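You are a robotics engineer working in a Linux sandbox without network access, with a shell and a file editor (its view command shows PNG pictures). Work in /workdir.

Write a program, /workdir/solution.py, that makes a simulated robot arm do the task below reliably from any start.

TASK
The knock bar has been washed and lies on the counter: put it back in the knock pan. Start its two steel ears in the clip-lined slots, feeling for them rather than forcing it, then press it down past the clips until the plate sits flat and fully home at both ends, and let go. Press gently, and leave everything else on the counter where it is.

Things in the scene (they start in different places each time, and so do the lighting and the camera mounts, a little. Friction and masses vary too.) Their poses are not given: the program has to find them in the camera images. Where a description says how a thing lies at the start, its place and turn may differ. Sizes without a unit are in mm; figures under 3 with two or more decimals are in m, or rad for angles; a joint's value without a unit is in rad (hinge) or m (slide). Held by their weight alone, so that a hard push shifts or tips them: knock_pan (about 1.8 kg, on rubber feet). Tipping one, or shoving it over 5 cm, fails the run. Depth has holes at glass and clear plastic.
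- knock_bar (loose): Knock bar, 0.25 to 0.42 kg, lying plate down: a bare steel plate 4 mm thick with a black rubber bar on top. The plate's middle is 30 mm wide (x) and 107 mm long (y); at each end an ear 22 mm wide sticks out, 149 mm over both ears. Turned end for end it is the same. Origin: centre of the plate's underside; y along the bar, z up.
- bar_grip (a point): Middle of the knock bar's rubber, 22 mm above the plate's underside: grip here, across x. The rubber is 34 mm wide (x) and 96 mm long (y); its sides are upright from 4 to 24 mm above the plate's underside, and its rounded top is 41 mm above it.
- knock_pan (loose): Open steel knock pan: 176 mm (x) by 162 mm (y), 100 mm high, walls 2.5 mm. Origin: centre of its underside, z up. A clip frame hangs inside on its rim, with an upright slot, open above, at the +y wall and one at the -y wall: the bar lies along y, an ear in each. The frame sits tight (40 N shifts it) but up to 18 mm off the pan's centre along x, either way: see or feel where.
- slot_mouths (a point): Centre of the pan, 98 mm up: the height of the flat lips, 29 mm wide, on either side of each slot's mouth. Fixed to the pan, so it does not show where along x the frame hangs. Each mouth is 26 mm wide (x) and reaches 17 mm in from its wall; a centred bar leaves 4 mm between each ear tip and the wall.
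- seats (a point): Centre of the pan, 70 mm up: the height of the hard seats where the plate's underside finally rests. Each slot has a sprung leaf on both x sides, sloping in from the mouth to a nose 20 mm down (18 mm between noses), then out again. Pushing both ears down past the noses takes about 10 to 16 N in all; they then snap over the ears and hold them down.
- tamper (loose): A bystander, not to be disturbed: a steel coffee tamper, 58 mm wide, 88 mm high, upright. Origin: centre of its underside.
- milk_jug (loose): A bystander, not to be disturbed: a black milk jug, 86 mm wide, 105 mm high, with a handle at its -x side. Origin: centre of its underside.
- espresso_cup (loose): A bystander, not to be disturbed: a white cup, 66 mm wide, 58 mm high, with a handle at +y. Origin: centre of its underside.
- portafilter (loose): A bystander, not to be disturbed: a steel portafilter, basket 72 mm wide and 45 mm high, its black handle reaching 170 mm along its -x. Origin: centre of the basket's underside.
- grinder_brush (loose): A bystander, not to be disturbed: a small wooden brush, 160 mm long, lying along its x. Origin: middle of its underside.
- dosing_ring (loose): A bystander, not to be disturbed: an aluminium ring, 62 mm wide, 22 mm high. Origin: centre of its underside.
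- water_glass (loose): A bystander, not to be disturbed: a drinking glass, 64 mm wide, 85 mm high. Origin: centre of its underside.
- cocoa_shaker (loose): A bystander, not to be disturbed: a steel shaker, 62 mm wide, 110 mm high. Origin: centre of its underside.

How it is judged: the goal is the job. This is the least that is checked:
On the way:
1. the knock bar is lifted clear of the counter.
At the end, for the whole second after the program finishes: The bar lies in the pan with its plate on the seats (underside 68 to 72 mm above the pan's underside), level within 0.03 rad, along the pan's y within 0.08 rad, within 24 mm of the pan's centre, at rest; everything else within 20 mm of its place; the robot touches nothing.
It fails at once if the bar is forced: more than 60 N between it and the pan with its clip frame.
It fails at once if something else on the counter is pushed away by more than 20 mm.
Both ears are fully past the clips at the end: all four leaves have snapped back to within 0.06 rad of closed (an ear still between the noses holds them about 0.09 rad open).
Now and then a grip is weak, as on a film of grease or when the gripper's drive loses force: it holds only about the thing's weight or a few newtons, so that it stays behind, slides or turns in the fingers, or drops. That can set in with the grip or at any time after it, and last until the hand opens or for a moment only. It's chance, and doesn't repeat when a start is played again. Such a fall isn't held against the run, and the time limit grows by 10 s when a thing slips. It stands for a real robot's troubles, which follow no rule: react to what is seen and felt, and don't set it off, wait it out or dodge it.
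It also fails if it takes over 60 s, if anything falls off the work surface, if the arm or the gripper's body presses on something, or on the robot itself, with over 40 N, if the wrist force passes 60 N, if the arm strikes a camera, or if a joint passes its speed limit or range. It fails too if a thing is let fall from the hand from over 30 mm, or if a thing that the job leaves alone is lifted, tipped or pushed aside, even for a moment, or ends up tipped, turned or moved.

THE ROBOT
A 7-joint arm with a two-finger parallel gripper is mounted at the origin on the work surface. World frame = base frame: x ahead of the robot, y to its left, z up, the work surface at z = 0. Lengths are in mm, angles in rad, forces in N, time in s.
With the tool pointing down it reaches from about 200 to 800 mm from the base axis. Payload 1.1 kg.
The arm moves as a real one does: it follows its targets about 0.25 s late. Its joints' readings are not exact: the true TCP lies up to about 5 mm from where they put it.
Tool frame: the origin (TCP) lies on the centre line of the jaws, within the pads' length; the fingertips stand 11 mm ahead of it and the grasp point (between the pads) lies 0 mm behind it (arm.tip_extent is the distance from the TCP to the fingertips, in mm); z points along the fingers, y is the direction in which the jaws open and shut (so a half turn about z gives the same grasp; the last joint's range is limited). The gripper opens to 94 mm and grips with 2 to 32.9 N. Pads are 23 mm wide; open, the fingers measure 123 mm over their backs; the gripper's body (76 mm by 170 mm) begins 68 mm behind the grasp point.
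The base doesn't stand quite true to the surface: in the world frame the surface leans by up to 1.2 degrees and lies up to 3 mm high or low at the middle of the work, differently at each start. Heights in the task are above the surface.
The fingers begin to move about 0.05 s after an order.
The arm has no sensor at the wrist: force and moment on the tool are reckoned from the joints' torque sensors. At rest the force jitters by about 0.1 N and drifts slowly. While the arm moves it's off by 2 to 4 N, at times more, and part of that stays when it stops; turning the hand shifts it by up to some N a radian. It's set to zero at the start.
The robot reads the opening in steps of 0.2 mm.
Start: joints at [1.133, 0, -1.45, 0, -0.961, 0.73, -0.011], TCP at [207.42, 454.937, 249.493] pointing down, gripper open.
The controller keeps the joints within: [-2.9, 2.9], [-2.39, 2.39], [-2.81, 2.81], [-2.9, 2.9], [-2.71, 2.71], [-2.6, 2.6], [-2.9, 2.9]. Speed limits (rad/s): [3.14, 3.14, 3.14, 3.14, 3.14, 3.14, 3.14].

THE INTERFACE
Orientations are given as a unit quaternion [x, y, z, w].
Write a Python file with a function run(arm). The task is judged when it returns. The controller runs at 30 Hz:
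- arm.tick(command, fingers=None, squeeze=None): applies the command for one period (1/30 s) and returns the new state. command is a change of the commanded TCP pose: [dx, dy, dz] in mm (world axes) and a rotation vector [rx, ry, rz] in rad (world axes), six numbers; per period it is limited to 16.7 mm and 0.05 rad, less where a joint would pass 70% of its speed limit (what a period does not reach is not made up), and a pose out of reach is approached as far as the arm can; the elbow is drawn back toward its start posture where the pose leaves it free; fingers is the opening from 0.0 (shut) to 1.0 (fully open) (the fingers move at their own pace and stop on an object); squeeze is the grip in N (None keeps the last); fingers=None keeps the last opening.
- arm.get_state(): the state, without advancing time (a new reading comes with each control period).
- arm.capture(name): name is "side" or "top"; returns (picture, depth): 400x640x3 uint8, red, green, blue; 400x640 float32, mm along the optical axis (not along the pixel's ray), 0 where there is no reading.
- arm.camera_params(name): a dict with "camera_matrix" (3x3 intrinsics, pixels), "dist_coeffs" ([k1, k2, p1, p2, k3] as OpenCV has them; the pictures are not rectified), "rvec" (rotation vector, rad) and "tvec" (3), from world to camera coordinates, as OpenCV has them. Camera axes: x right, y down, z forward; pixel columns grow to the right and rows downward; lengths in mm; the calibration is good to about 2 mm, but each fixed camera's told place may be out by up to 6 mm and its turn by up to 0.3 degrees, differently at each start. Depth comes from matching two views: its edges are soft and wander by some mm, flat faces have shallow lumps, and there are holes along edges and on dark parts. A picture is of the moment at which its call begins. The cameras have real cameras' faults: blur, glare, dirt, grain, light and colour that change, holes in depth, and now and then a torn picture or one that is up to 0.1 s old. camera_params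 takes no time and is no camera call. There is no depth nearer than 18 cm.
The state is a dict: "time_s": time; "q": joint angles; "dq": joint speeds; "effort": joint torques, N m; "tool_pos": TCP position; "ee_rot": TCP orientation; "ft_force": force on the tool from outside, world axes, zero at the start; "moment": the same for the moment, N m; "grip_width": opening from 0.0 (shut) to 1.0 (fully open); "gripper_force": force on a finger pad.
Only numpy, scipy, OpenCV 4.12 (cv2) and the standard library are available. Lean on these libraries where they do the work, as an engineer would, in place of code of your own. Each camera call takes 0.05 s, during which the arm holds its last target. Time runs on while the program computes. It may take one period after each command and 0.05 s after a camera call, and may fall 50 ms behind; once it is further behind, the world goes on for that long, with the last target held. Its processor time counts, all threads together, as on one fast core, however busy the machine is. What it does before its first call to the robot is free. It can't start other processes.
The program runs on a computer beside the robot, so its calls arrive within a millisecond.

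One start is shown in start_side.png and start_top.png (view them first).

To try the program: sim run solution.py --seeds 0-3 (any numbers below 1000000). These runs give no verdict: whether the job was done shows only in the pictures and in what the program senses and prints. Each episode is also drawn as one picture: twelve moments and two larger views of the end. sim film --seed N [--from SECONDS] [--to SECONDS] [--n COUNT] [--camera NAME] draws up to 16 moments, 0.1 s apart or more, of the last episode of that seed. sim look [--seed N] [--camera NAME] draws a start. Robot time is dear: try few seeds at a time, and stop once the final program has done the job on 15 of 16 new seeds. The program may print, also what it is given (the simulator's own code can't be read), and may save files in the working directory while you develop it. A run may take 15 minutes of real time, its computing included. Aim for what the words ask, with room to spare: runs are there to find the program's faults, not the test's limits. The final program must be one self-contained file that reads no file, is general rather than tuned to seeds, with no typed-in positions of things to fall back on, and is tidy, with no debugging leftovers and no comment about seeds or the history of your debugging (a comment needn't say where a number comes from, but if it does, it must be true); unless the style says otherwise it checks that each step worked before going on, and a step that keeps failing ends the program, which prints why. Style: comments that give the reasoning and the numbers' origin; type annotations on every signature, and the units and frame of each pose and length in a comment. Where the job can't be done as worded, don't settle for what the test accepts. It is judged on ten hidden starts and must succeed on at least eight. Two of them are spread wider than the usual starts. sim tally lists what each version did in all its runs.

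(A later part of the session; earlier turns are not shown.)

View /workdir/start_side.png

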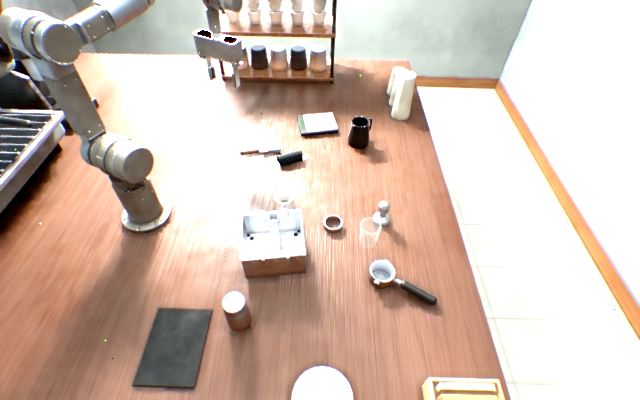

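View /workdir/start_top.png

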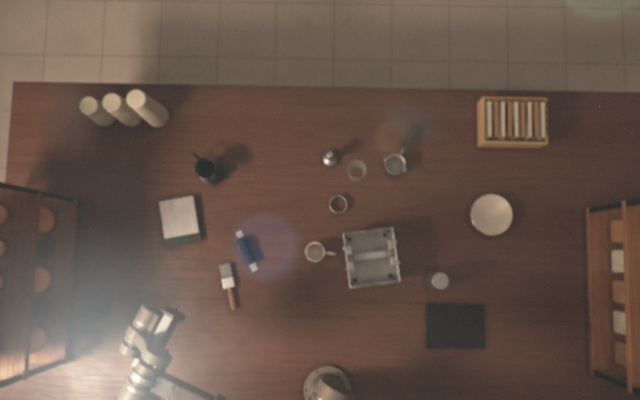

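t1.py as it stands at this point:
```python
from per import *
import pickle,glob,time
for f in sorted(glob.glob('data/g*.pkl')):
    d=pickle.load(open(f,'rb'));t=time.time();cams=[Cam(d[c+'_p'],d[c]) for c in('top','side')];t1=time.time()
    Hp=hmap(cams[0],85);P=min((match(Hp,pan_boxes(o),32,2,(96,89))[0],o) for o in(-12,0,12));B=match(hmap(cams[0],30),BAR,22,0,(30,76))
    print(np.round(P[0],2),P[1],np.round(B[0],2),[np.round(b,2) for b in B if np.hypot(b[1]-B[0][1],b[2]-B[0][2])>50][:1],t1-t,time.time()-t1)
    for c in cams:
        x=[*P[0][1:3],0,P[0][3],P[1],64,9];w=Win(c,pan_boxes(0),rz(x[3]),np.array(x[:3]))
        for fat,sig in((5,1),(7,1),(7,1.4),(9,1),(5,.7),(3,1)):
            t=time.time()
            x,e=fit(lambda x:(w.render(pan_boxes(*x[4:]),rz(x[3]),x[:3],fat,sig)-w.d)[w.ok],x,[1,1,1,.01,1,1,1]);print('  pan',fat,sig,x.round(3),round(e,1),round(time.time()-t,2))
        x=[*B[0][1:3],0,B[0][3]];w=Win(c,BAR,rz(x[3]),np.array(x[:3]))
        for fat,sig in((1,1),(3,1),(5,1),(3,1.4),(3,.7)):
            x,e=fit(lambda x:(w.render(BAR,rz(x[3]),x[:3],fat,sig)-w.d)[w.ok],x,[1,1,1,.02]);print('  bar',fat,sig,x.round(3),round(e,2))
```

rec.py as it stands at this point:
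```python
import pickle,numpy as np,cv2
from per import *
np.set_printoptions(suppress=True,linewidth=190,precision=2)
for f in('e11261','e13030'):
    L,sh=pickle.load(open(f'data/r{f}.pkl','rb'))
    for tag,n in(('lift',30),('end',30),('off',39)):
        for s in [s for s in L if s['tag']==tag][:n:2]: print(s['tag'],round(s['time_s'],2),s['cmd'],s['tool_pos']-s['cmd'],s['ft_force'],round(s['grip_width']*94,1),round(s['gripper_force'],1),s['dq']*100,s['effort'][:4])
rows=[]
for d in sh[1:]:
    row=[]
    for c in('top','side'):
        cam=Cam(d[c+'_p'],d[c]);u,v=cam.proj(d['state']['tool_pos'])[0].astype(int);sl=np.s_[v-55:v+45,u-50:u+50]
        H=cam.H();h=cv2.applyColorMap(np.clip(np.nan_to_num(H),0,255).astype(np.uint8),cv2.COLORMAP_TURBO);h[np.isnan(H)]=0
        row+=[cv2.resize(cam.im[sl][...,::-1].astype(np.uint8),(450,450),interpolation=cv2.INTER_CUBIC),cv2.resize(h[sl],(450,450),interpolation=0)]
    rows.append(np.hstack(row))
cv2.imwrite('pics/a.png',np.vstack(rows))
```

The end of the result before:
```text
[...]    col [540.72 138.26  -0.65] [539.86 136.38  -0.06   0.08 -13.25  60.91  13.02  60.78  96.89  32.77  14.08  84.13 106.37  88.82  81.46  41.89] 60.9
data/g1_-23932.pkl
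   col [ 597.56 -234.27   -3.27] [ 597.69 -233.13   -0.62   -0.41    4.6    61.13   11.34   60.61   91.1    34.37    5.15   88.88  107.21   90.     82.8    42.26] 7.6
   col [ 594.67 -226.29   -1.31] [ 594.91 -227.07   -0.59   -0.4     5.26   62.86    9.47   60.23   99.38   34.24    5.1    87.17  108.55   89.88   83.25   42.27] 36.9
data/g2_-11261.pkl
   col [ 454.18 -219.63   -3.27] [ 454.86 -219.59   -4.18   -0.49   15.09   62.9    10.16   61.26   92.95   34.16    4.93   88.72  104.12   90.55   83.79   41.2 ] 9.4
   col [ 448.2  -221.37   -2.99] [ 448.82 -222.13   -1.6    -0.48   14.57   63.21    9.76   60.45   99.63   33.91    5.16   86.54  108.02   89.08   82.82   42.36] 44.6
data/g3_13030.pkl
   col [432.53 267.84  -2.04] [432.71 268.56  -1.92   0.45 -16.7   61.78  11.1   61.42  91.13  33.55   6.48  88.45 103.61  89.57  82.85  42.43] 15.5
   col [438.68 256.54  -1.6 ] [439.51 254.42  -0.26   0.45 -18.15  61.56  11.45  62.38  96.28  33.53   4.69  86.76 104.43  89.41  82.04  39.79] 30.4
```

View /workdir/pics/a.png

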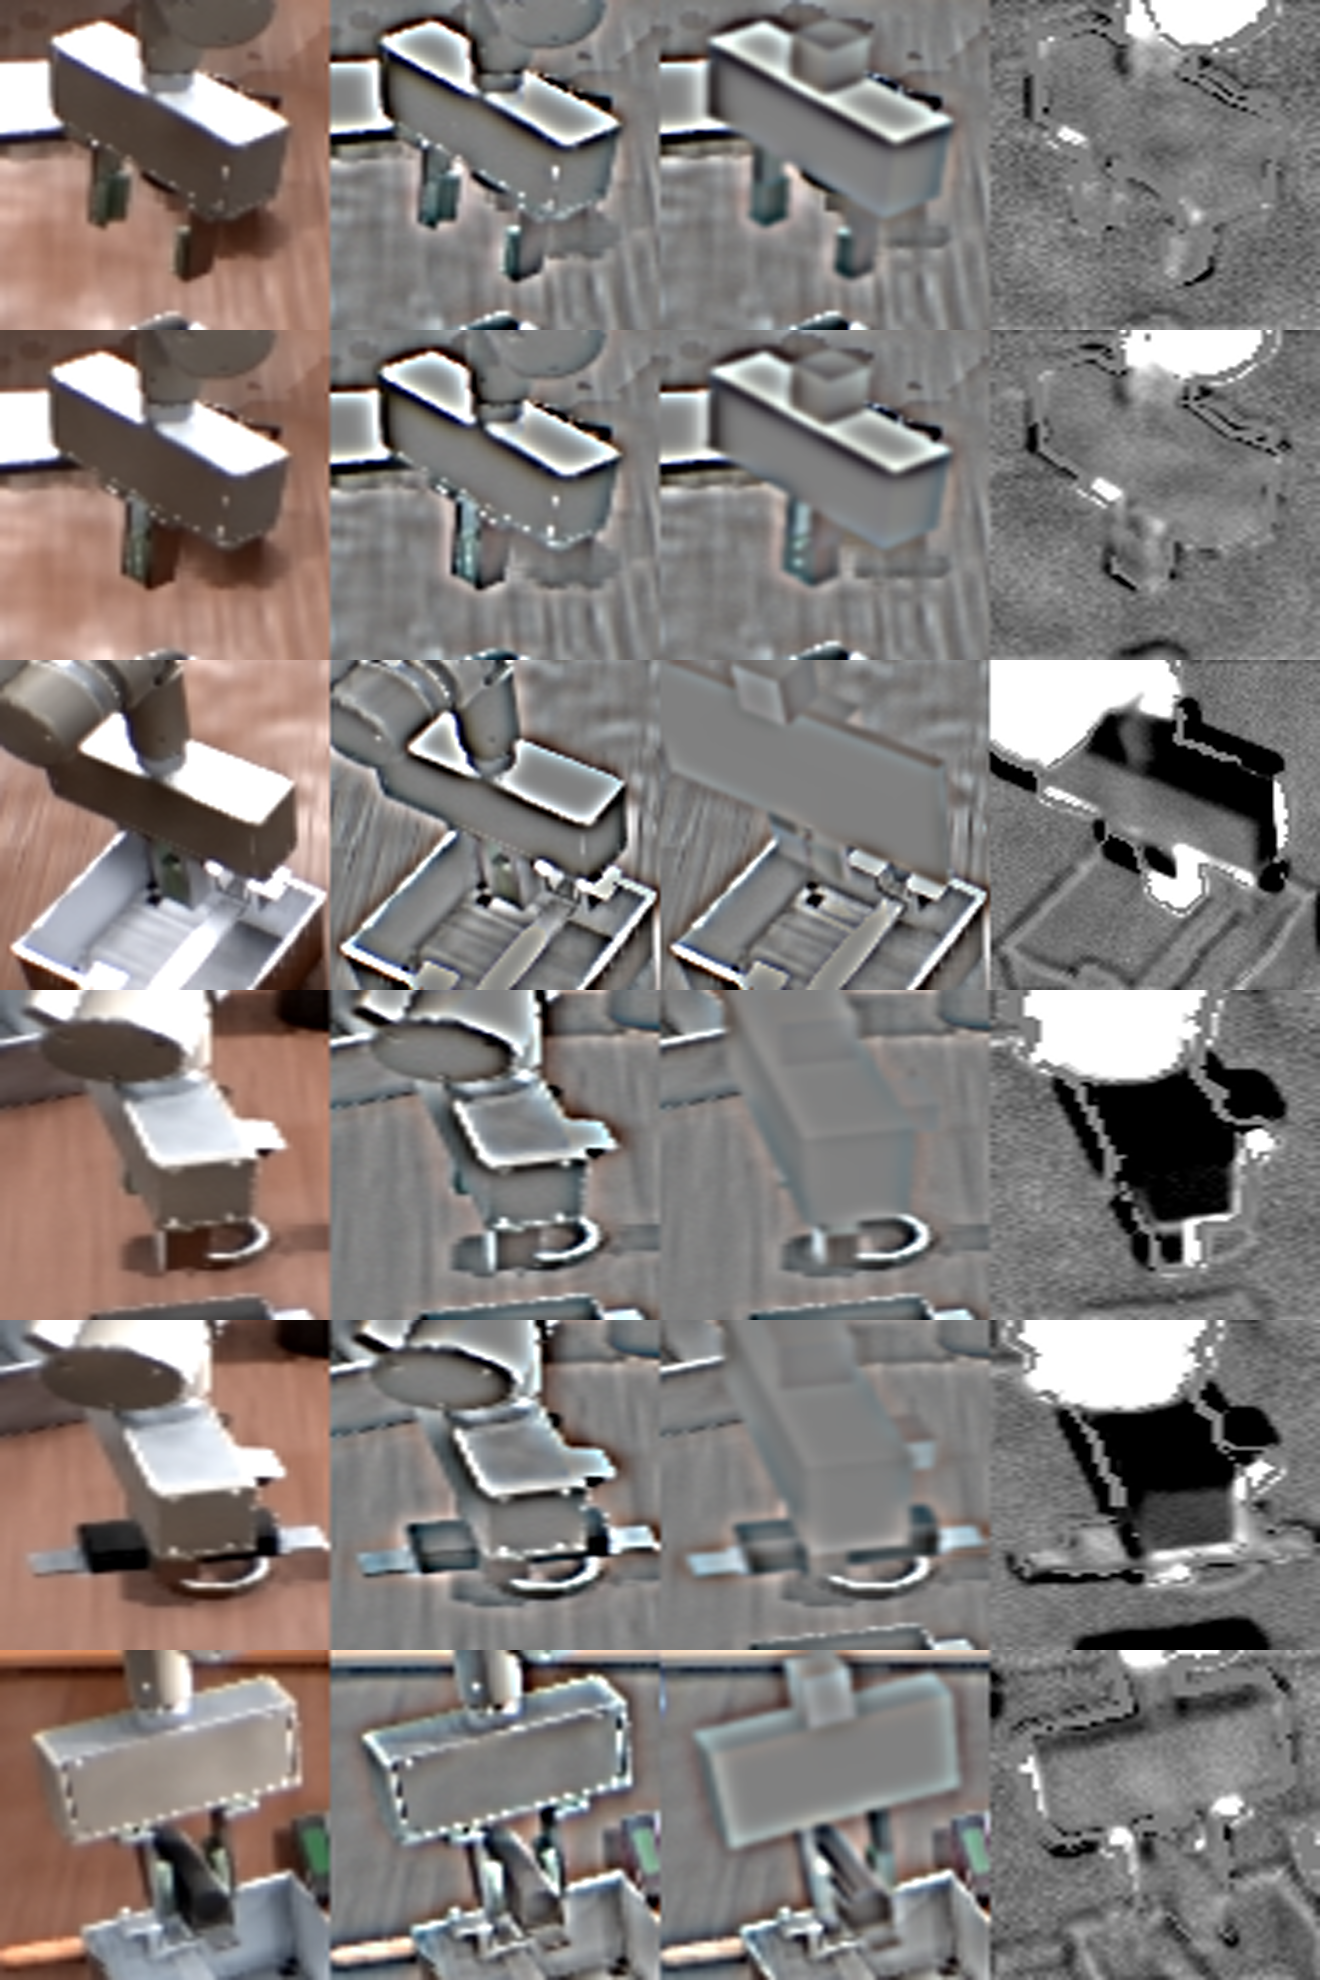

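```bash
cd /workdir; cat > solution.py <<'E'
"""Put the knock bar back into the clips of the knock pan.

The slots leave 2 mm across and 4 mm along the bar, while the cameras' told poses and the
arm's readings are each out by more than that. So nothing absolute is trusted: the side
camera measures both the slots and the bar in the hand just above them, and its errors
cancel. What remains is found by touch. Each end is then pressed home with the fingertips,
which needs no friction in the grip.

Units: mm, rad, N, s. Frames:
  counter  z = 0 on the counter's surface, z up; x, y as the side camera sees the world's.
  bar      origin in the middle of the plate's underside, y along the bar, z up.
  pan      origin in the middle of its underside, slots at +-y, z up.
  hand     origin at the TCP, x along the jaws' travel, z up from the fingers to the body.
A pose is [x, y, z, yaw, pitch] in the counter frame: turned by yaw about z, then by pitch
about its own x (so pitch raises the +y end of the bar).
"""
from __future__ import annotations

from collections import deque
from dataclasses import dataclass
from typing import Any, Callable, NamedTuple

import cv2
import numpy as np
from scipy.optimize import least_squares
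from scipy.spatial.transform import Rotation

Array = np.ndarray

# From the task's description (mm; heights above the counter or the plate's underside).
RATE = 30.0                  # control periods per second
JAW_STROKE = 94.0
FULL_SQUEEZE = 32.9          # N
RUBBER_WIDTH = 34.0
RUBBER_TOP = 41.0
EAR_REACH = 70.0             # from the bar's middle to the part of an ear that is in its slot
LIP_Z = 98.0
SEAT_Z = 70.0

# Chosen (mm).
GRIP_HEIGHT = 19.0           # fingertips 8 mm up: the pads cover most of the upright sides
OPENING = 60.0               # 13 mm spare on each side, yet slim among the bystanders
CARRY_Z = 135.0              # underside of a carried bar: 25 mm over the tallest bystander
STARTED_Z = LIP_Z - 6.0      # a plate this low is past the lips, but not yet on the leaves
PRESS_REACH = 30.0           # from the bar's middle: 23 mm fingertips stay on the rubber

# Chosen (N, as changes from the reading in free motion).
TOUCH_FORCE = 4.5            # above the reading's wander in a steady descent
BUMP_FORCE = 12.0            # something is in the way
SEAT_FORCE = 24.0            # the clips need 16 N at most; the limit is 60 N
END_FORCE = 17.0             # 70 % of it goes to the near ear, which needs 8 N at most

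# Shifts across the slots to try in turn (mm): 3 mm steps cannot skip a 4 mm window.
SEARCH = (0.0, 3.0, -3.0, 0.0, 6.0, -6.0)
ROUNDS = 5                   # of looking and acting, before giving up

WORK_MIDDLE = np.array([450.0, 0.0, 0.0])    # world; the counter is taken to lean about it
MAP_CELL = 4.0                               # mm, about one pixel of the top camera
MAP_X = np.arange(120.0, 880.0, MAP_CELL)    # the map covers the arm's reach ahead
MAP_Y = np.arange(-520.0, 520.0, MAP_CELL)
HAND_TO_TOOL = Rotation.from_matrix([[0, 1, 0], [1, 0, 0], [0, 0, -1]])


class Setback(Exception):
    """A step went wrong in a way that a fresh look and another try may mend."""


class Failure(Exception):
    """The job cannot be finished."""


# ------------------------------------------------------------------------------- geometry

def turn(pose: Array) -> Rotation:
    """The orientation of a pose."""
    return Rotation.from_euler("ZX", pose[3:5])


def shifted(pose: Array, offset: Any) -> Array:
    """The pose moved by an offset (mm) along its own axes."""
    return np.r_[pose[:3] + turn(pose).apply(offset), pose[3:]]


def relative(pose: Array, point: Array) -> Array:
    """A point (counter frame, mm) in the frame of a pose."""
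    return turn(pose).inv().apply(point - pose[:3])


def at_height(pose: Array, z: float) -> Array:
    """The same pose at another height (mm above the counter)."""
    return np.r_[pose[:2], z, pose[3:]]


def half_turn_near(yaw: float, wanted: float) -> float:
    """Yaw plus the number of half turns that brings it nearest to the wanted one."""
    return wanted + (yaw - wanted + np.pi / 2) % np.pi - np.pi / 2


def box(x: Any, y: Any, z: Any) -> Array:
    """A box from its three extents (mm), as its lowest and highest corner."""
    return np.sort(np.array([x, y, z], float).T, axis=0)


class Part(NamedTuple):
    """A rigid body made of boxes."""
    boxes: Array    # n x 2 x 3, own frame, mm
    pose: Array     # counter frame

    def corners(self) -> Array:
        """All boxes' corners: n x 8 x 3, counter frame, mm."""
        picks = np.array(list(np.ndindex(2, 2, 2)))
        local = self.boxes[:, picks, np.arange(3)]
        return local @ turn(self.pose).as_matrix().T + self.pose[:3]


# Bar frame: plate, ears, and the rubber with its round top in three steps.
BAR = np.array([box((-15, 15), (-53.5, 53.5), (0, 4)), box((-11, 11), (-74.5, 74.5), (0, 4)),
                box((-17, 17), (-48, 48), (4, 30)), box((-13.5, 13.5), (-48, 48), (4, 36.5)),
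                box((-8, 8), (-48, 48), (4, 40.5))])


def pan_boxes(frame_x: float) -> Array:
    """The pan with its clip frame hung at frame_x (pan frame, mm).

    Walls, lips and seats are as described; the rim's bead, the frame's hooks and its cross
    strip were measured in the cameras' pictures.
    """
    o = frame_x
    boxes = [box((-88, 88), (-81, 81), (0, 5)), box((o - 10, o + 10), (-62, 62), (59, 62))]
    for s in (-1, 1):
        boxes += [box((s * 85.5, s * 88), (-81, 81), (0, 97)),                  # walls
                  box((-88, 88), (s * 78.5, s * 81), (0, 97)),
                  box((s * 85.5, s * 90), (-83, 83), (97, 100)),                # bead
                  box((-90, 90), (s * 78.5, s * 83), (97, 100)),
                  box((o - 15, o + 15), (s * 61.5, s * 78.5), (62, 70))]        # seat
        for t in (-1, 1):
            boxes += [box((o + t * 13, o + t * 42), (s * 61, s * 78.5), (94, 98)),     # lip
                      box((o + t * 10, o + t * 14), (s * 63, s * 77), (74, 92)),       # leaf
                      box((o + t * 30, o + t * 38), (s * 76, s * 87), (97, 104))]      # hook
    return np.array(boxes)


def hand_boxes(opening: float) -> Array:
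    """Body, neck, side bracket and fingers (hand frame, mm), as measured in the pictures."""
    boxes = [box((-84.5, 84.5), (-22, 22), (82, 158)), box((-15, 15), (-15, 15), (158, 175)),
             box((-15, 15), (-54, 0), (95, 125))]
    for s in (-1, 1):
        pad, back = s * opening / 2, s * (opening / 2 + 14.5)
        boxes += [box((pad, back), (-11, 11), (-11, 30)),
                  box((pad + s * 6, back), (-10, 10), (30, 82))]
    return np.array(boxes)


# -------------------------------------------------------------------------------- cameras

class Camera:
    """A fixed camera with its latest picture, placed in the counter frame."""

    def __init__(self, arm: Any, name: str) -> None:
        self.arm, self.name = arm, name
        told = arm.camera_params(name)
        self.matrix, self.distortion = told["camera_matrix"], told["dist_coeffs"]
        self.look()
        rows, columns = self.depth.shape
        pixels = np.dstack(np.meshgrid(np.arange(columns), np.arange(rows))).astype(np.float32)
        flat = cv2.undistortPoints(pixels.reshape(-1, 1, 2), self.matrix, self.distortion)
        own_rays = np.dstack([flat.reshape(rows, columns, 2), np.ones((rows, columns))])
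        self.axes = cv2.Rodrigues(told["rvec"])[0].T         # camera to world
        self.eye = -self.axes @ np.ravel(told["tvec"])       # mm
        self.rays = own_rays @ self.axes.T                   # point = eye + depth * ray

        # Re-seat the camera so that the counter it sees is the plane z = 0.
        self.lean, height = self._counter_plane()
        level = Rotation.from_rotvec(-self.lean).as_matrix()
        self.eye = level @ (self.eye - WORK_MIDDLE - [0, 0, height]) + WORK_MIDDLE
        self.axes = level @ self.axes
        self.rays = (own_rays @ self.axes.T).astype(np.float32)

    def look(self, count: int = 5) -> None:
        """Take a new picture: the median of several, against grain, holes and torn frames."""
        pictures, depths = zip(*(self.arm.capture(self.name) for _ in range(count)))
        self.picture = np.sort(pictures, axis=0)[count // 2].astype(np.float32)
        ordered = np.sort(depths, axis=0)                    # holes (0) come first
        readings = np.count_nonzero(ordered, axis=0)
        middle = np.minimum(count - np.array([readings // 2 + 1, (readings + 1) // 2]), count - 1)
        median = np.take_along_axis(ordered, middle, axis=0).mean(axis=0)
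        self.depth = np.where(readings >= 2, median, np.nan).astype(np.float32)

    def points(self) -> Array:
        """What each pixel sees (counter frame, mm), NaN at holes."""
        return self.eye + self.rays * self.depth[..., None]

    def project(self, points: Array) -> Array:
        """Pixels (column, row) of points (counter frame, mm)."""
        pixels, _ = cv2.projectPoints(points.reshape(-1, 3), cv2.Rodrigues(self.axes.T)[0],
                                      -self.axes.T @ self.eye, self.matrix, self.distortion)
        return pixels.reshape(*points.shape[:-1], 2)

    def height_map(self, z: float) -> Array:
        """Heights (mm) on the MAP_Y x MAP_X grid, free of parallax for things at height z."""
        heights = self.points()[..., 2]
        holes = np.isnan(heights).astype(np.uint8)
        raised = np.clip(np.nan_to_num(heights) + 20, 0, 255).astype(np.uint8)
        filled = cv2.inpaint(raised, holes, 2, cv2.INPAINT_NS).astype(np.float32) - 20
        x, y = np.meshgrid(MAP_X, MAP_Y)
        pixels = self.project(np.dstack([x, y, np.full_like(x, z)])).astype(np.float32)
        return cv2.remap(filled, pixels, None, cv2.INTER_LINEAR)

    def _counter_plane(self) -> tuple[Array, float]:
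        """The counter's lean (rotation vector, world) and its height (mm) at WORK_MIDDLE."""
        near = self.points()[::3, ::3].reshape(-1, 3) - WORK_MIDDLE
        near = near[(np.abs(near) < [300, 450, 40]).all(axis=1)]
        terms = np.c_[near[:, :2], np.ones(len(near))]
        inliers = np.ones(len(near), bool)
        for tolerance in (15, 8, 5, 5):
            plane = np.linalg.lstsq(terms[inliers], near[inliers, 2], rcond=None)[0]
            inliers = np.abs(terms @ plane - near[:, 2]) < tolerance
        return np.array([plane[1], -plane[0], 0.0]), plane[2]


class Window:
    """The patch of a camera's picture around some parts, for comparing a model with it.

    A pixel is about 3 mm wide, so poses are found to a fraction of a pixel by rendering the
    model finely, blurring it as the camera does, and minimising the difference.
    """

    FINE = 3    # rays per pixel, each way

    def __init__(self, camera: Camera, parts: list[Part], scenery: list[Part]) -> None:
        self.camera, self.scenery = camera, scenery
        corners = np.vstack([part.corners() for part in parts]).reshape(-1, 3)
        pixels = camera.project(corners)
        self.origin = np.maximum(pixels.min(axis=0).astype(int) - 6, 0)
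        end = np.maximum(pixels.max(axis=0).astype(int) + 7, 0)
        patch = np.s_[self.origin[1]:end[1], self.origin[0]:end[0]]
        self.depth = camera.depth[patch]
        if min(self.depth.shape) < 12:
            raise Failure(f"the work lies outside the {camera.name} camera's view")
        self.rays = cv2.resize(camera.rays[patch], None, fx=self.FINE, fy=self.FINE)
        self.detail = self._detail(camera.picture[patch])

        # Whatever is well above the parts (the wrist, a tall neighbour) is not modelled.
        heights = camera.eye[2] + camera.rays[patch][..., 2] * self.depth
        above = (heights > corners[:, 2].max() + 15).astype(np.uint8)
        self.clear = cv2.dilate(above, np.ones((7, 7), np.uint8)) == 0
        self.measured = self.clear & np.isfinite(self.depth)
        # Depth edges wander, so a reading counts for less the steeper it is around it.
        solid = np.where(np.isfinite(self.depth), self.depth, 0).astype(np.float32)
        steepness = cv2.morphologyEx(solid, cv2.MORPH_GRADIENT, np.ones((3, 3), np.uint8))
        self.weight = 1 / (1 + np.minimum(steepness, 150) / 20)

    @staticmethod
    def _detail(image: Array) -> Array:
        """Edges only, one row per pixel: drops shading, glare and soft shadows."""
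        return (image - cv2.GaussianBlur(image, (0, 0), 2.5)).reshape(-1, image.shape[2])

    def render(self, parts: list[Part]) -> tuple[Array, Array]:
        """Depth (mm) and face number (0: the counter) that each fine ray meets."""
        eye = self.camera.eye
        depth = (-eye[2] / self.rays[..., 2]).astype(np.float32)
        faces = np.zeros(depth.shape, int)
        first_face = 1
        for part in parts + self.scenery:
            axes = turn(part.pose).as_matrix().astype(np.float32)
            slowness = np.moveaxis(1 / (self.rays @ axes + 1e-9), 2, 0).copy()
            from_eye = (part.boxes - relative(part.pose, eye)).astype(np.float32)
            pixels = (self.camera.project(part.corners()) - self.origin) * self.FINE
            starts = np.maximum(pixels.min(axis=1), 0).astype(int)
            ends = np.maximum(pixels.max(axis=1) + self.FINE + 1, 0).astype(int)
            for corners, start, end in zip(from_eye, starts, ends):
                patch = np.s_[start[1]:end[1], start[0]:end[0]]
                low, high = corners[:, :, None, None] * slowness[(slice(None), *patch)]
                entries = np.minimum(low, high)
                entry = entries.max(axis=0)
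                hit = (entry < np.maximum(low, high).min(axis=0)) & (entry < depth[patch])
                depth[patch][hit] = entry[hit]
                faces[patch][hit] = first_face + entries[:, hit].argmax(axis=0)
                first_face += 3
        return depth, faces

    def mismatch(self, parts: list[Part], with_colour: bool) -> Array:
        """Model minus picture, scaled so that 1 is about the noise."""
        depth, faces = self.render(parts)
        # The depth camera fattens near things a little, then blurs by about a pixel.
        depth = cv2.erode(depth, np.ones((3, 3), np.uint8))
        depth = cv2.resize(depth, self.depth.shape[::-1], interpolation=cv2.INTER_AREA)
        depth = cv2.GaussianBlur(depth, (0, 0), 1.0)
        errors = ((depth - self.depth) * self.weight)[self.measured] / 2.5
        if not with_colour:
            return errors
        # Colour edges do not wander as depth edges do. The light is unknown, so each face
        # takes whichever flat colour suits the picture best.
        rows, columns = self.depth.shape
        seen = np.bincount(faces.ravel()) > 0
        count = int(seen.sum())
        row, column = np.indices(faces.shape) // self.FINE
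        slots = (row * columns + column) * count + (np.cumsum(seen) - 1)[faces]
        shares = np.bincount(slots.ravel(), minlength=rows * columns * count) / self.FINE ** 2
        shares = shares.reshape(rows, columns, count).astype(np.float32)
        shares = cv2.GaussianBlur(shares, (0, 0), 0.8).reshape(rows, columns, count)
        basis, detail = self._detail(shares)[self.clear.ravel()], self.detail[self.clear.ravel()]
        colours = np.linalg.solve(basis.T @ basis + 0.02 * np.eye(count), basis.T @ detail)
        return np.r_[errors, (basis @ colours - detail).ravel() / 10]


def fit_model(camera: Camera, model: Callable[[Array], list[Part]], guesses: list[Array],
              steps: list[float], scenery: list[Part]) -> Array:
    """The model's parameters that best explain the camera's latest picture.

    Depth pulls in from afar and picks among the guesses; colour then adds the precision.
    steps: for each parameter, a change that moves the model by about 1 mm.
    """
    window = Window(camera, [part for guess in guesses for part in model(guess)], scenery)

    def refine(start: Array, stride: float, with_colour: bool) -> tuple[float, Array]:
        unit = np.array(steps) * stride

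        def errors(u: Array) -> Array:
            return window.mismatch(model(start + u * unit), with_colour)

        def slopes(u: Array) -> Array:    # wide differences, as the render moves in steps
            return np.stack([errors(u + e) - errors(u - e) for e in np.eye(len(u))], 1) / 2

        result = least_squares(errors, np.zeros(len(start)), slopes, loss="soft_l1",
                               x_scale=4.0, max_nfev=7, ftol=1e-3)
        return result.cost, start + result.x * unit

    _, rough = min((refine(guess, 2.5, False) for guess in guesses), key=lambda fit: fit[0])
    return refine(rough, 0.8, True)[1]


def match_template(heights: Array, boxes: Array, half_size: tuple[float, float],
                   fatten: float) -> tuple[float, Array]:
    """Search a height map for a model lying on the counter.

    half_size (mm, model frame) bounds the area compared; fatten (mm) widens thin walls as
    the camera does. Returns the misfit (0 perfect, 1 bare counter) and the pose.
    """
    radius = int(np.hypot(*half_size) / MAP_CELL) + 1
    grid = np.dstack(np.meshgrid(*[np.arange(-radius, radius + 1) * MAP_CELL] * 2))
    matches = []
    for yaw in np.radians(np.arange(-90, 90, 5)):
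        local = grid @ Rotation.from_euler("z", yaw).as_matrix()[:2, :2]
        template = np.zeros(grid.shape[:2], np.float32)
        for low, high in boxes:
            inside = ((local > low[:2] - fatten) & (local < high[:2] + fatten)).all(axis=2)
            template[inside] = np.maximum(template[inside], high[2])
        mask = (np.abs(local) < half_size).all(axis=2).astype(np.float32)
        template = cv2.GaussianBlur(template, (0, 0), 1) * mask
        # The masked sum of squared differences, expanded into two correlations.
        squares = (cv2.matchTemplate(heights ** 2, mask, cv2.TM_CCORR)
                   - 2 * cv2.matchTemplate(heights, template, cv2.TM_CCORR))
        least, _, (column, row), _ = cv2.minMaxLoc(squares)
        pose = np.array([MAP_X[column + radius], MAP_Y[row + radius], 0, yaw, 0])
        matches.append((1 + least / (template ** 2).sum(), pose))
    return min(matches, key=lambda match: match[0])


class Scene:
    """Where the pan, its slots and the bar are (poses in the counter frame)."""

    def __init__(self, arm: Any) -> None:
        self.top, self.side = Camera(arm, "top"), Camera(arm, "side")
        rim_map = self.top.height_map(85.0)
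        misfit, self.pan, self.frame_x = min(
            ((*match_template(rim_map, pan_boxes(x), (96, 89), 2.0), x) for x in (-12., 0., 12.)),
            key=lambda match: match[0])
        if misfit > 0.4:
            raise Failure("the knock pan is not to be seen")
        # From the top camera's idea of x, y to the side camera's (mm).
        self.disagreement = self._fit_pan([])

        # The bare margin round the template tells the bar from the portafilter's handle.
        misfit, guess = match_template(self.top.height_map(30.0), BAR, (30, 76), 0.0)
        if misfit > 0.3:
            raise Failure("the knock bar is not to be seen")
        found = fit_model(self.top, lambda p: [Part(BAR, np.r_[p, 0])], [guess[:4]],
                          [1, 1, 1, 0.015], [self.pan_part()])
        self.bar = np.r_[found[:2], 0, found[3], 0]

        # The counter without the bar, to find the bar again wherever it ends up.
        points = self.top.points()
        on_bar = np.abs(relative(self.bar, points.reshape(-1, 3))) < [30, 62, 60]
        points[on_bar.all(axis=1).reshape(points.shape[:2]), 2] = 0
        self.fixtures = points

    def pan_part(self) -> Part:
        """The pan's model where it stands."""
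        return Part(pan_boxes(self.frame_x), self.pan)

    def seat(self) -> Array:
        """The pose of the bar when it is home."""
        return shifted(self.pan, [self.frame_x, 0, SEAT_Z])

    def update(self) -> None:
        """Look again, with the arm out of the way: the bar is what is new on the counter."""
        self.top.look()
        self.side.look()
        points = self.top.points()
        new = (points[..., 2] - self.fixtures[..., 2] > 18) & (points[..., 2] < 170)
        new &= (points[..., 0] > MAP_X[0]) & (np.abs(points[..., 1]) < MAP_Y[-1])
        new = cv2.morphologyEx(new.astype(np.uint8), cv2.MORPH_OPEN, np.ones((4, 4), np.uint8))
        count, blobs, stats, _ = cv2.connectedComponentsWithStats(new)
        areas = stats[1:, cv2.CC_STAT_AREA]
        if count < 2 or areas.max() < 80:    # the rubber covers some 250 pixels
            raise Failure("the knock bar is no longer to be seen")
        rubber = points[blobs == 1 + areas.argmax()]
        middle = rubber.mean(axis=0)
        along = np.linalg.svd(rubber[:, :2] - middle[:2], full_matrices=False)[2][0]
        slope = np.polyfit((rubber[:, :2] - middle[:2]) @ along, rubber[:, 2], 1)[0]
        # Seen from above, the round top is on average some 35 mm over the plate.
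        guess = shifted(np.r_[middle, np.arctan2(-along[0], along[1]), np.arctan(slope)],
                        [0, 0, -35])
        self.bar = fit_model(self.top, lambda p: [Part(BAR, p)], [guess],
                             [1, 1, 1, 0.015, 0.015], [self.pan_part()])
        if self.bar[2] < 6 and abs(self.bar[4]) < 0.1:    # flat on the counter, within the noise
            self.bar[[2, 4]] = 0

    def refit_pan(self) -> None:
        """Measure the pan anew in the latest pictures, in case it has been nudged."""
        self._fit_pan([Part(BAR, self.bar)])

    def bar_in_slots(self, below: float) -> bool:
        """Whether both ears are in line with their slots and lower than a height (mm)."""
        for end in (-EAR_REACH, EAR_REACH):
            ear = shifted(self.bar, [0, end, 0])[:3]
            x, y, _ = np.abs(relative(self.seat(), ear))
            if x > 7 or abs(y - EAR_REACH) > 9 or ear[2] > below:
                return False
        return True

    def _fit_pan(self, scenery: list[Part]) -> Array:
        """Fit the pan in both cameras, and shift the top one (by the mm returned) to agree."""
        def model(p: Array) -> list[Part]:
            return [Part(pan_boxes(p[4]), np.r_[p[:4], 0])]

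        steps = [1, 1, 1, 0.01, 1]
        top = fit_model(self.top, model, [np.r_[self.pan[:4], self.frame_x]], steps, scenery)
        side = fit_model(self.side, model, [np.r_[top[:2], 0, top[3:]]], steps, scenery)
        shift = np.r_[side[:2] - top[:2], 0]
        if np.linalg.norm(shift) > 35 or abs(side[3] - top[3]) > 0.06:
            raise Failure("the two cameras disagree about the knock pan")
        self.top.eye = self.top.eye + shift
        self.pan = np.r_[side[:3], (side[3] + top[3]) / 2, 0]
        self.frame_x = (side[4] + top[4]) / 2
        return shift


# ------------------------------------------------------------------------------------ arm

class Hand:
    """Moves the hand by poses in the counter frame, and watches the grip meanwhile."""

    def __init__(self, arm: Any, scene: Scene) -> None:
        self.arm, self.scene = arm, scene
        self.state = arm.get_state()
        self.to_world = Rotation.from_rotvec((scene.top.lean + scene.side.lean) / 2)
        # Seen minus read TCP position (mm); until it is measured, trust both cameras alike.
        self.bias = scene.disagreement / 2
        self.holding = False
        self.forces: deque[Array] = deque([self.state["ft_force"]], maxlen=8)
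        self.sent = self.state["tool_pos"], Rotation.from_quat(self.state["ee_rot"])
        jaws = self.to_world.inv().apply(self.sent[1].apply([0, 1, 0]))
        self.goal = np.r_[self.position(), np.arctan2(jaws[1], jaws[0]), 0]
        self.park = self.goal.copy()    # the start pose hides nothing from the cameras
        # With the hand pointing down, last joint + yaw - bearing from the base is constant.
        self.wrist_sum = self.state["q"][6] + self.goal[3] - np.arctan2(*self.goal[1::-1])

    def position(self) -> Array:
        """Where the TCP is (counter frame, mm)."""
        from_middle = self.state["tool_pos"] - WORK_MIDDLE
        return self.to_world.inv().apply(from_middle) + WORK_MIDDLE + self.bias

    def opening(self) -> float:
        """The gap between the pads (mm)."""
        return self.state["grip_width"] * JAW_STROKE

    def force(self) -> Array:
        """The force reading (N, world), averaged over the last quarter second."""
        return np.mean(self.forces, axis=0)

    def facing(self, pose: Array, wanted_yaw: float) -> Array:
        """The pose, turned end for end as need be to be near a yaw the wrist can reach."""
        centred = self.wrist_sum + np.arctan2(pose[1], pose[0])
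        # A quarter turn beyond 0.9 rad still leaves the last joint 0.4 rad from its stop.
        yaw = half_turn_near(pose[3], np.clip(wanted_yaw, centred - 0.9, centred + 0.9))
        return np.r_[pose[:3], yaw, pose[4] * np.cos(yaw - pose[3])]

    def tick(self, fingers: float | None = None) -> None:
        """Command the goal pose (and an opening, 0 to 1) for one period."""
        position = self.to_world.apply(self.goal[:3] - self.bias - WORK_MIDDLE) + WORK_MIDDLE
        rotation = self.to_world * turn(self.goal) * HAND_TO_TOOL
        command = np.r_[position - self.sent[0], (rotation * self.sent[1].inv()).as_rotvec()]
        self.state = self.arm.tick(command, fingers=fingers, squeeze=FULL_SQUEEZE)
        self.sent = position, rotation
        self.forces.append(self.state["ft_force"])
        if self.holding and self.opening() < RUBBER_WIDTH - 8:
            self.holding = False
            raise Setback("the bar slipped out of the fingers")

    def wait(self, seconds: float) -> None:
        """Hold the goal pose."""
        for _ in range(round(seconds * RATE)):
            self.tick()

    def set_opening(self, opening: float, seconds: float = 0.0) -> None:
        """Order an opening (mm) and wait a while."""
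        self.holding = False
        self.tick(opening / JAW_STROKE)
        self.wait(seconds)

    def move(self, pose: Array, speed: float = 330.0) -> None:
        """Go straight to a pose, smoothly, at a mean speed (mm/s). The arm arrives late."""
        start = self.goal.copy()
        change = pose - start
        # 0.85 rad/s on average peaks at 0.045 rad a period, within the controller's limit.
        seconds = max(np.linalg.norm(change[:3]) / speed, np.linalg.norm(change[3:]) / 0.85, 0.3)
        for phase in np.linspace(0, np.pi, int(np.ceil(seconds * RATE)) + 1)[1:]:
            self.goal = start + change * (1 - np.cos(phase)) / 2
            self.tick()

    def rise(self, z: float) -> None:
        """Go straight up until the TCP is all but at a height (mm), if it is lower."""
        if self.goal[2] < z:
            self.move(at_height(self.goal, z), 150.0)
        for _ in range(round(RATE)):
            if self.position()[2] > z - 6:
                return
            self.tick()
        raise Failure("the arm does not rise")

    def settle(self) -> None:
        """Let the arm catch up, and make up for any part of a command that was cut short."""
        for _ in range(3):
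            self.wait(0.6)
            if np.linalg.norm(self.position() - self.goal[:3]) < 5:
                return
            goal = self.goal
            self.sent = self.state["tool_pos"], Rotation.from_quat(self.state["ee_rot"])
            self.goal = np.r_[self.position(), goal[3:]]
            self.move(goal)
        raise Failure("the arm cannot reach its target")

    def feel_down(self, z: float, speed: float, limit: float, unloaded: Array) -> bool:
        """Descend (mm/s) until the TCP is at height z (mm); True if stopped short by force.

        limit: the rise (N) of the upward force over the reading `unloaded` that stops it.
        """
        while self.position()[2] > z:
            self.goal[2] -= speed / RATE
            self.tick()
            blocked = self.goal[2] < self.position()[2] - speed * 0.25 - 15
            if self.state["ft_force"][2] - unloaded[2] > limit or blocked:
                # The goal runs ahead of the arm; take that lead back or the force grows on.
                self.goal[2] = self.position()[2]
                return True
        return False

    def calibrate(self, bar_guess: Array | None = None) -> Array:
        """Measure the resting hand with the side camera, and renew the bias.

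        With a guess at the held bar's [y, z, pitch] in the hand frame (mm, rad), measures
        and returns those too; the pads fix the bar's other three freedoms.
        """
        self.scene.side.look()
        self.tick()
        read = np.r_[self.position(), self.goal[3:]]
        boxes = hand_boxes(self.opening())

        def model(p: Array) -> list[Part]:
            hand = read + np.r_[p[:3], 0, 0]
            held = [Part(BAR, held_pose(hand, p[3:]))] if len(p) > 3 else []
            return [Part(boxes, hand)] + held

        if bar_guess is None:
            guesses, steps = [np.zeros(3)], [1, 1, 1]
        else:
            guesses, steps = [np.r_[0, 0, 0, bar_guess]], [1, 1, 1, 1, 1, 0.015]
        found = fit_model(self.scene.side, model, guesses, steps, [self.scene.pan_part()])
        if np.linalg.norm(self.bias + found[:3]) > 30:    # beyond all stated errors together
            raise Setback("the side camera lost track of the hand")
        self.bias = self.bias + found[:3]
        self.goal[:3] += found[:3]
        return found[3:]


def held_pose(hand: Array, in_hand: Array) -> Array:
    """The bar's pose, from the hand's and the bar's [y, z, pitch] in the hand frame."""
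    return shifted(hand, [0, *in_hand[:2]]) + [0, 0, 0, 0, in_hand[2]]


def holding_pose(bar: Array, in_hand: Array) -> Array:
    """The hand's pose that puts the held bar at a pose: the inverse of held_pose."""
    return shifted(bar - [0, 0, 0, 0, in_hand[2]], [0, *-in_hand[:2]])


# ------------------------------------------------------------------------------- the job

def slot_pose(hand: Hand, scene: Scene) -> Array:
    """The seated bar's pose, with the hand's plain face (+y) toward the side camera."""
    seat = scene.seat()
    to_camera = scene.side.eye - seat[:3]
    yaw = np.arctan2(-to_camera[0], to_camera[1])
    return hand.facing(seat, hand.park[3] + (yaw - hand.park[3] + np.pi) % (2 * np.pi) - np.pi)


def choose_grasp(scene: Scene, bar: Array) -> Array:
    """The bar's [y, z, pitch] in the hand: gripped as near its middle as neighbours allow."""
    points = scene.fixtures[scene.fixtures[..., 2] > 12]    # lower ones are depth noise

    def crowding(slide: float) -> float:
        x, y, z = relative(shifted(bar, [0, slide, GRIP_HEIGHT]), points).T
        # The outlines of fingers and body, with 6 mm to spare.
        fingers = (np.abs(x) < OPENING / 2 + 21) & (np.abs(y) < 18) & (z > -17)
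        body = (np.abs(x) < 91) & (np.abs(y) < 28) & (z > 68)
        return np.count_nonzero(fingers | body) + abs(slide) / 2

    return np.array([-min((0.0, -8.0, 8.0, -16.0, 16.0, -24.0, 24.0), key=crowding),
                     -GRIP_HEIGHT, 0.0])


def pick_up(hand: Hand, scene: Scene) -> Array:
    """Grip the bar and lift it; returns its expected [y, z, pitch] in the hand frame."""
    bar = hand.facing(scene.bar, slot_pose(hand, scene)[3])
    if abs(bar[4]) > 0.6:
        raise Failure("the bar has fallen too steeply to be gripped from above")
    in_hand = choose_grasp(scene, bar)
    grasp = holding_pose(bar, in_hand)
    above = at_height(grasp, max(CARRY_Z, bar[2] + 60) + GRIP_HEIGHT)
    hand.set_opening(OPENING)
    hand.move(above)
    hand.settle()
    hand.calibrate()
    hand.move(above)
    # The slower last stretch keeps the arm's lag from carrying it past the grasp.
    unloaded = hand.force()
    if (hand.feel_down(grasp[2] + 60, 110.0, BUMP_FORCE, unloaded)
            or hand.feel_down(grasp[2] + 18, 45.0, BUMP_FORCE, unloaded)):
        raise Setback("something is in the way of the grasp")
    hand.move(grasp)
    hand.wait(0.4)
    for _ in range(2):
        hand.set_opening(0.0, 0.6)
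        if abs(hand.opening() - RUBBER_WIDTH) > 3:
            raise Setback(f"the fingers closed to {hand.opening():.0f} mm, not on the rubber")
        if hand.state["gripper_force"] > FULL_SQUEEZE / 2:
            break
        hand.set_opening(OPENING, 0.4)
    else:
        raise Setback("the gripper does not build up its force")
    hand.holding = True
    hand.rise(above[2])
    return in_hand


def present(hand: Hand, scene: Scene, in_hand: Array) -> Array:
    """Hold the bar level over the slots; returns its measured [y, z, pitch] in the hand."""
    hover = at_height(slot_pose(hand, scene), CARRY_Z)
    for _ in range(3):
        hand.move(holding_pose(hover, in_hand))
        hand.settle()
        in_hand = hand.calibrate(in_hand)
        # Up to 0.07 rad (5 mm at an ear) the slots level the bar themselves.
        if abs(hand.goal[4] + in_hand[2]) < 0.07:
            return in_hand
        if abs(in_hand[2]) > 0.6:
            break
    put_back(hand, scene, in_hand)
    raise Setback("the bar keeps turning in the fingers")


def put_back(hand: Hand, scene: Scene, in_hand: Array) -> None:
    """Set a badly held bar down where it was picked up."""
    place = holding_pose(hand.facing(scene.bar, hand.goal[3]), np.r_[in_hand[:2], 0])
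    hand.rise(CARRY_Z + 60)    # room for an end that hangs down
    hand.move(at_height(place, hand.goal[2]))
    hand.wait(0.3)
    hand.feel_down(place[2], 50.0, BUMP_FORCE, hand.force())
    hand.set_opening(OPENING, 0.5)


def insert(hand: Hand, scene: Scene, in_hand: Array) -> bool:
    """Feel for the slots, press the bar in and let go. True if it was felt to reach the seats."""
    seat = slot_pose(hand, scene)
    tcp_over_plate = holding_pose(seat, in_hand)[2] - seat[2]
    floor = scene.pan[2] + tcp_over_plate    # TCP height with the plate at the pan's z = 0
    along = 0.0
    for across in SEARCH:
        # The joints stick at rest and break loose one by one, which swings the hand aside by
        # some mm. So each try has a run-up, and does not stop until it meets something.
        aim = holding_pose(shifted(seat, [across, along, 0]), in_hand)
        hand.move(at_height(aim, hand.goal[2]))
        if hand.feel_down(floor + LIP_Z + 13, 20.0, BUMP_FORCE, hand.force()):
            hand.rise(floor + CARRY_Z)
            put_back(hand, scene, in_hand)
            raise Setback("the bar hangs lower in the fingers than it was seen")
        unloaded, moment = hand.force(), hand.state["moment"]
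        if not hand.feel_down(floor + STARTED_Z, 10.0, TOUCH_FORCE, unloaded):
            break
        # An ear is on a lip or on the rim. If one end alone bears (over 0.15 N m), it may be
        # the rim: edge away from that end, which is harmless if it was not.
        tipping = turn(seat).inv().apply(hand.state["moment"] - moment)[0]
        if abs(tipping) > 0.15:
            along = np.clip(along - 2.0 * np.sign(tipping), -4.0, 4.0)
        print(f"The ears missed the slots {across:+.0f} mm from where they were seen.")
        hand.rise(floor + LIP_Z + 28)
    else:
        put_back(hand, scene, in_hand)
        raise Setback("the slots were not found")

    # A weak grip lets the fingers slide down the rubber: then no seat is felt.
    stopped = hand.feel_down(floor + SEAT_Z - 6, 10.0, SEAT_FORCE, unloaded)
    seated = stopped and hand.position()[2] < floor + SEAT_Z + 5
    hand.goal[2] = hand.position()[2]
    hand.set_opening(OPENING, 0.5)
    return seated


def press_ends(hand: Hand, scene: Scene, plate_z: float) -> None:
    """Press each end home with the shut fingertips; the plate is now at plate_z (mm)."""
    seat = slot_pose(hand, scene)
    tcp_over_plate = RUBBER_TOP + hand.arm.tip_extent
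    clear = plate_z + tcp_over_plate + 18
    hand.rise(clear)
    hand.set_opening(0.0)
    gaps = []    # mm between plate and seat under each press
    for end in (-PRESS_REACH, PRESS_REACH):
        hand.move(at_height(shifted(seat, [0, end, 0]), clear), 150.0)
        hand.wait(0.2)
        if not hand.feel_down(seat[2] + tcp_over_plate - 8, 12.0, END_FORCE, hand.force()):
            raise Setback("the fingertips did not meet the bar")
        gaps.append(hand.position()[2] - tcp_over_plate - seat[2])
        hand.rise(clear)
    # An ear caught between the noses is 4 mm or more too high, 1.7 mm between the presses.
    if max(gaps) > 4 or abs(gaps[0] - gaps[1]) > 1.5:
        raise Setback(f"the ends stand {gaps[0]:.1f} and {gaps[1]:.1f} mm above the seats")


def withdraw(hand: Hand, scene: Scene) -> None:
    """Take the empty hand up and away, and look at the result."""
    hand.rise(CARRY_Z + 45)
    hand.move(hand.park)
    hand.wait(0.3)
    scene.update()


def work_round(hand: Hand, scene: Scene) -> None:
    """Take the bar home from where it was last seen, or raise a Setback."""
    if scene.bar_in_slots(LIP_Z - 3):
        hand.move(at_height(slot_pose(hand, scene), CARRY_Z + 45))
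        press_ends(hand, scene, scene.bar[2] + 5)
        return
    in_hand = present(hand, scene, pick_up(hand, scene))
    if not insert(hand, scene, in_hand):
        raise Setback("the bar was not felt to reach the seats")
    press_ends(hand, scene, SEAT_Z)


def run(arm: Any) -> None:
    """Look, act, and look again until the bar has been both felt and seen to be home."""
    cv2.setNumThreads(1)
    try:
        scene = Scene(arm)
        hand = Hand(arm, scene)
        for _ in range(ROUNDS):
            try:
                work_round(hand, scene)
                felt_home = True
            except Setback as setback:
                print(f"Setback at {hand.state['time_s']:.1f} s: {setback}.")
                felt_home = False
                hand.set_opening(OPENING, 0.3)
            withdraw(hand, scene)
            if felt_home and scene.bar_in_slots(SEAT_Z + 8):
                print("The knock bar is home.")
                return
            scene.refit_pan()
        raise Failure(f"the bar is still not home after {ROUNDS} tries")
    except Failure as failure:
        print(f"Stopped: {failure}.")
E
sed -i '/^from dataclasses/d' solution.py
cat > t6.py <<'E'
import solution as S,pickle,glob,time,numpy as np
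from solution import *
np.set_printoptions(suppress=True,linewidth=170,precision=3)
class Fake:
    def __init__(s,d):s.d=d;s.i=0
    def camera_params(s,n):return s.d[n+'_p']
    def capture(s,n):s.i+=1;return s.d[n][s.i%len(s.d[n])]
    def get_state(s):return s.d['state']
    def tick(s,*a,**k):return s.d['state']
for f in sorted(glob.glob('data/g*.pkl')):
    t=time.time();sc=Scene(Fake(pickle.load(open(f,'rb'))));print(sc.pan,sc.frame_x,sc.disagreement,sc.bar,time.time()-t);t=time.time();sc.update();print('   ',sc.bar,time.time()-t)
rng=np.random.default_rng(0)
for f in('e11261','e13030'):
    L,sh=pickle.load(open(f'data/r{f}.pkl','rb'));a=Fake(sh[0]);sc=Scene(a);h=Hand(a,sc);print(h.goal,h.wrist_sum,slot_pose(h,sc),h.bias)
    for d in sh[1:]:
      a.d=d;j=h.to_world.inv().apply(Rotation.from_quat(d['state']['ee_rot']).apply([0,1,0]));h.goal[3]=np.arctan2(j[1],j[0])
      for k in range(3):
        h.bias=rng.normal(0,6,3);b=h.bias;t=time.time();held=30<d['state']['grip_width']*94<40
        r=h.calibrate(np.array([-6,-15,0])+rng.normal(0,1,3)*[3,3,.1] if held else None);print(f,d['tag'],b,h.bias,r,round(time.time()-t,1))
E
OMP_NUM_THREADS=1 python3 t6.py
```

```text
[540.551 138.075  -1.848   0.08    0.   ] -14.195227078545795 [2.582 7.21  0.   ] [ 473.498 -214.169    0.       0.418    0.   ] 3.346776247024536
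    [ 472.898 -213.648    0.      -2.73     0.   ] 0.5730183124542236
[ 595.162 -226.013   -2.083   -0.404    0.   ] 5.619318029186556 [-2.477  7.764  0.   ] [593.869 206.49    0.     -1.306   0.   ] 4.16339898109436
    [593.84  206.512   0.      1.837   0.   ] 0.6987404823303223
[ 448.694 -221.565   -3.335   -0.486    0.   ] 15.131730112652853 [-5.753 -1.868  0.   ] [651.132 118.002   0.     -0.904   0.   ] 4.915915250778198
    [651.212 118.199   0.      2.24    0.   ] 0.6085913181304932
[438.615 256.042  -2.267   0.449   0.   ] -16.535300186804825 [  5.994 -11.999   0.   ] [ 601.391 -109.19     0.      -1.363    0.   ] 3.5495617389678955
    [ 601.156 -109.101    0.       1.79     0.   ] 0.5000896453857422
[203.223 456.512 242.338   2.714   0.   ] 1.5513704110359532 [ 461.963 -228.574   66.615    2.656   -0.   ] [-2.892 -0.89   0.   ]
e11261 over [ 0.754 -0.793  3.843] [-1.757 -6.638 -4.091] [] 0.4
e11261 over [ 0.629 -3.214  2.17 ] [-1.706 -6.65  -4.119] [] 0.5
e11261 over [ 7.824  5.682 -4.222] [-1.746 -6.776 -3.926] [] 0.5
e11261 lift [-7.593 -3.74   0.248] [-1.834 -6.707 -3.735] [] 0.5
e11261 lift [-13.95   -1.313  -7.475] [-1.927 -6.513 -3.855] [] 0.4
e11261 lift [-4.394 -3.266 -1.898] [-1.785 -6.637 -3.792] [] 0.4
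e11261 hi [ 2.47   6.255 -0.771] [-3.883 -3.953 -4.669] [] 0.8
e11261 hi [ 8.199 -3.991  2.109] [-3.958 -3.79  -4.912] [] 0.8
e11261 hi [ 5.421  0.564 -4.461] [-3.834 -4.065 -4.445] [] 0.7
[205.341 448.825 243.494   2.714   0.   ] 1.561535685610378 [423.748 248.995  67.676   3.59   -0.   ] [ 3.008 -5.926  0.   ]
e13030 over [-5.53  -2.746  1.321] [-0.001 -5.224 -4.624] [] 0.4
e13030 over [-6.058 -1.255 -0.955] [ 0.048 -5.377 -4.416] [] 0.6
e13030 over [3.245 1.288 2.132] [ 0.077 -5.739 -3.977] [] 0.5
e13030 lift [-3.923 -0.778  4.704] [ 0.073 -5.284 -4.272] [ -6.205 -12.262   0.027] 1.8
e13030 lift [8.075 4.688 1.587] [ 0.169 -5.029 -4.59 ] [ -6.276 -12.11    0.027] 1.6
e13030 lift [10.81   7.891  2.144] [ 0.003 -4.845 -4.972] [ -6.401 -12.02    0.027] 1.8
e13030 hi [-7.73   2.371  2.579] [ 2.374 -3.449 -0.302] [ -9.409 -17.26    0.033] 1.3
e13030 hi [-2.619 -7.019 10.436] [ 2.459 -3.639 -0.093] [ -9.972 -17.344   0.023] 1.3
e13030 hi [9.501 7.922 3.8  ] [ 2.421 -3.622 -0.227] [ -9.723 -16.964   0.024] 1.5
```

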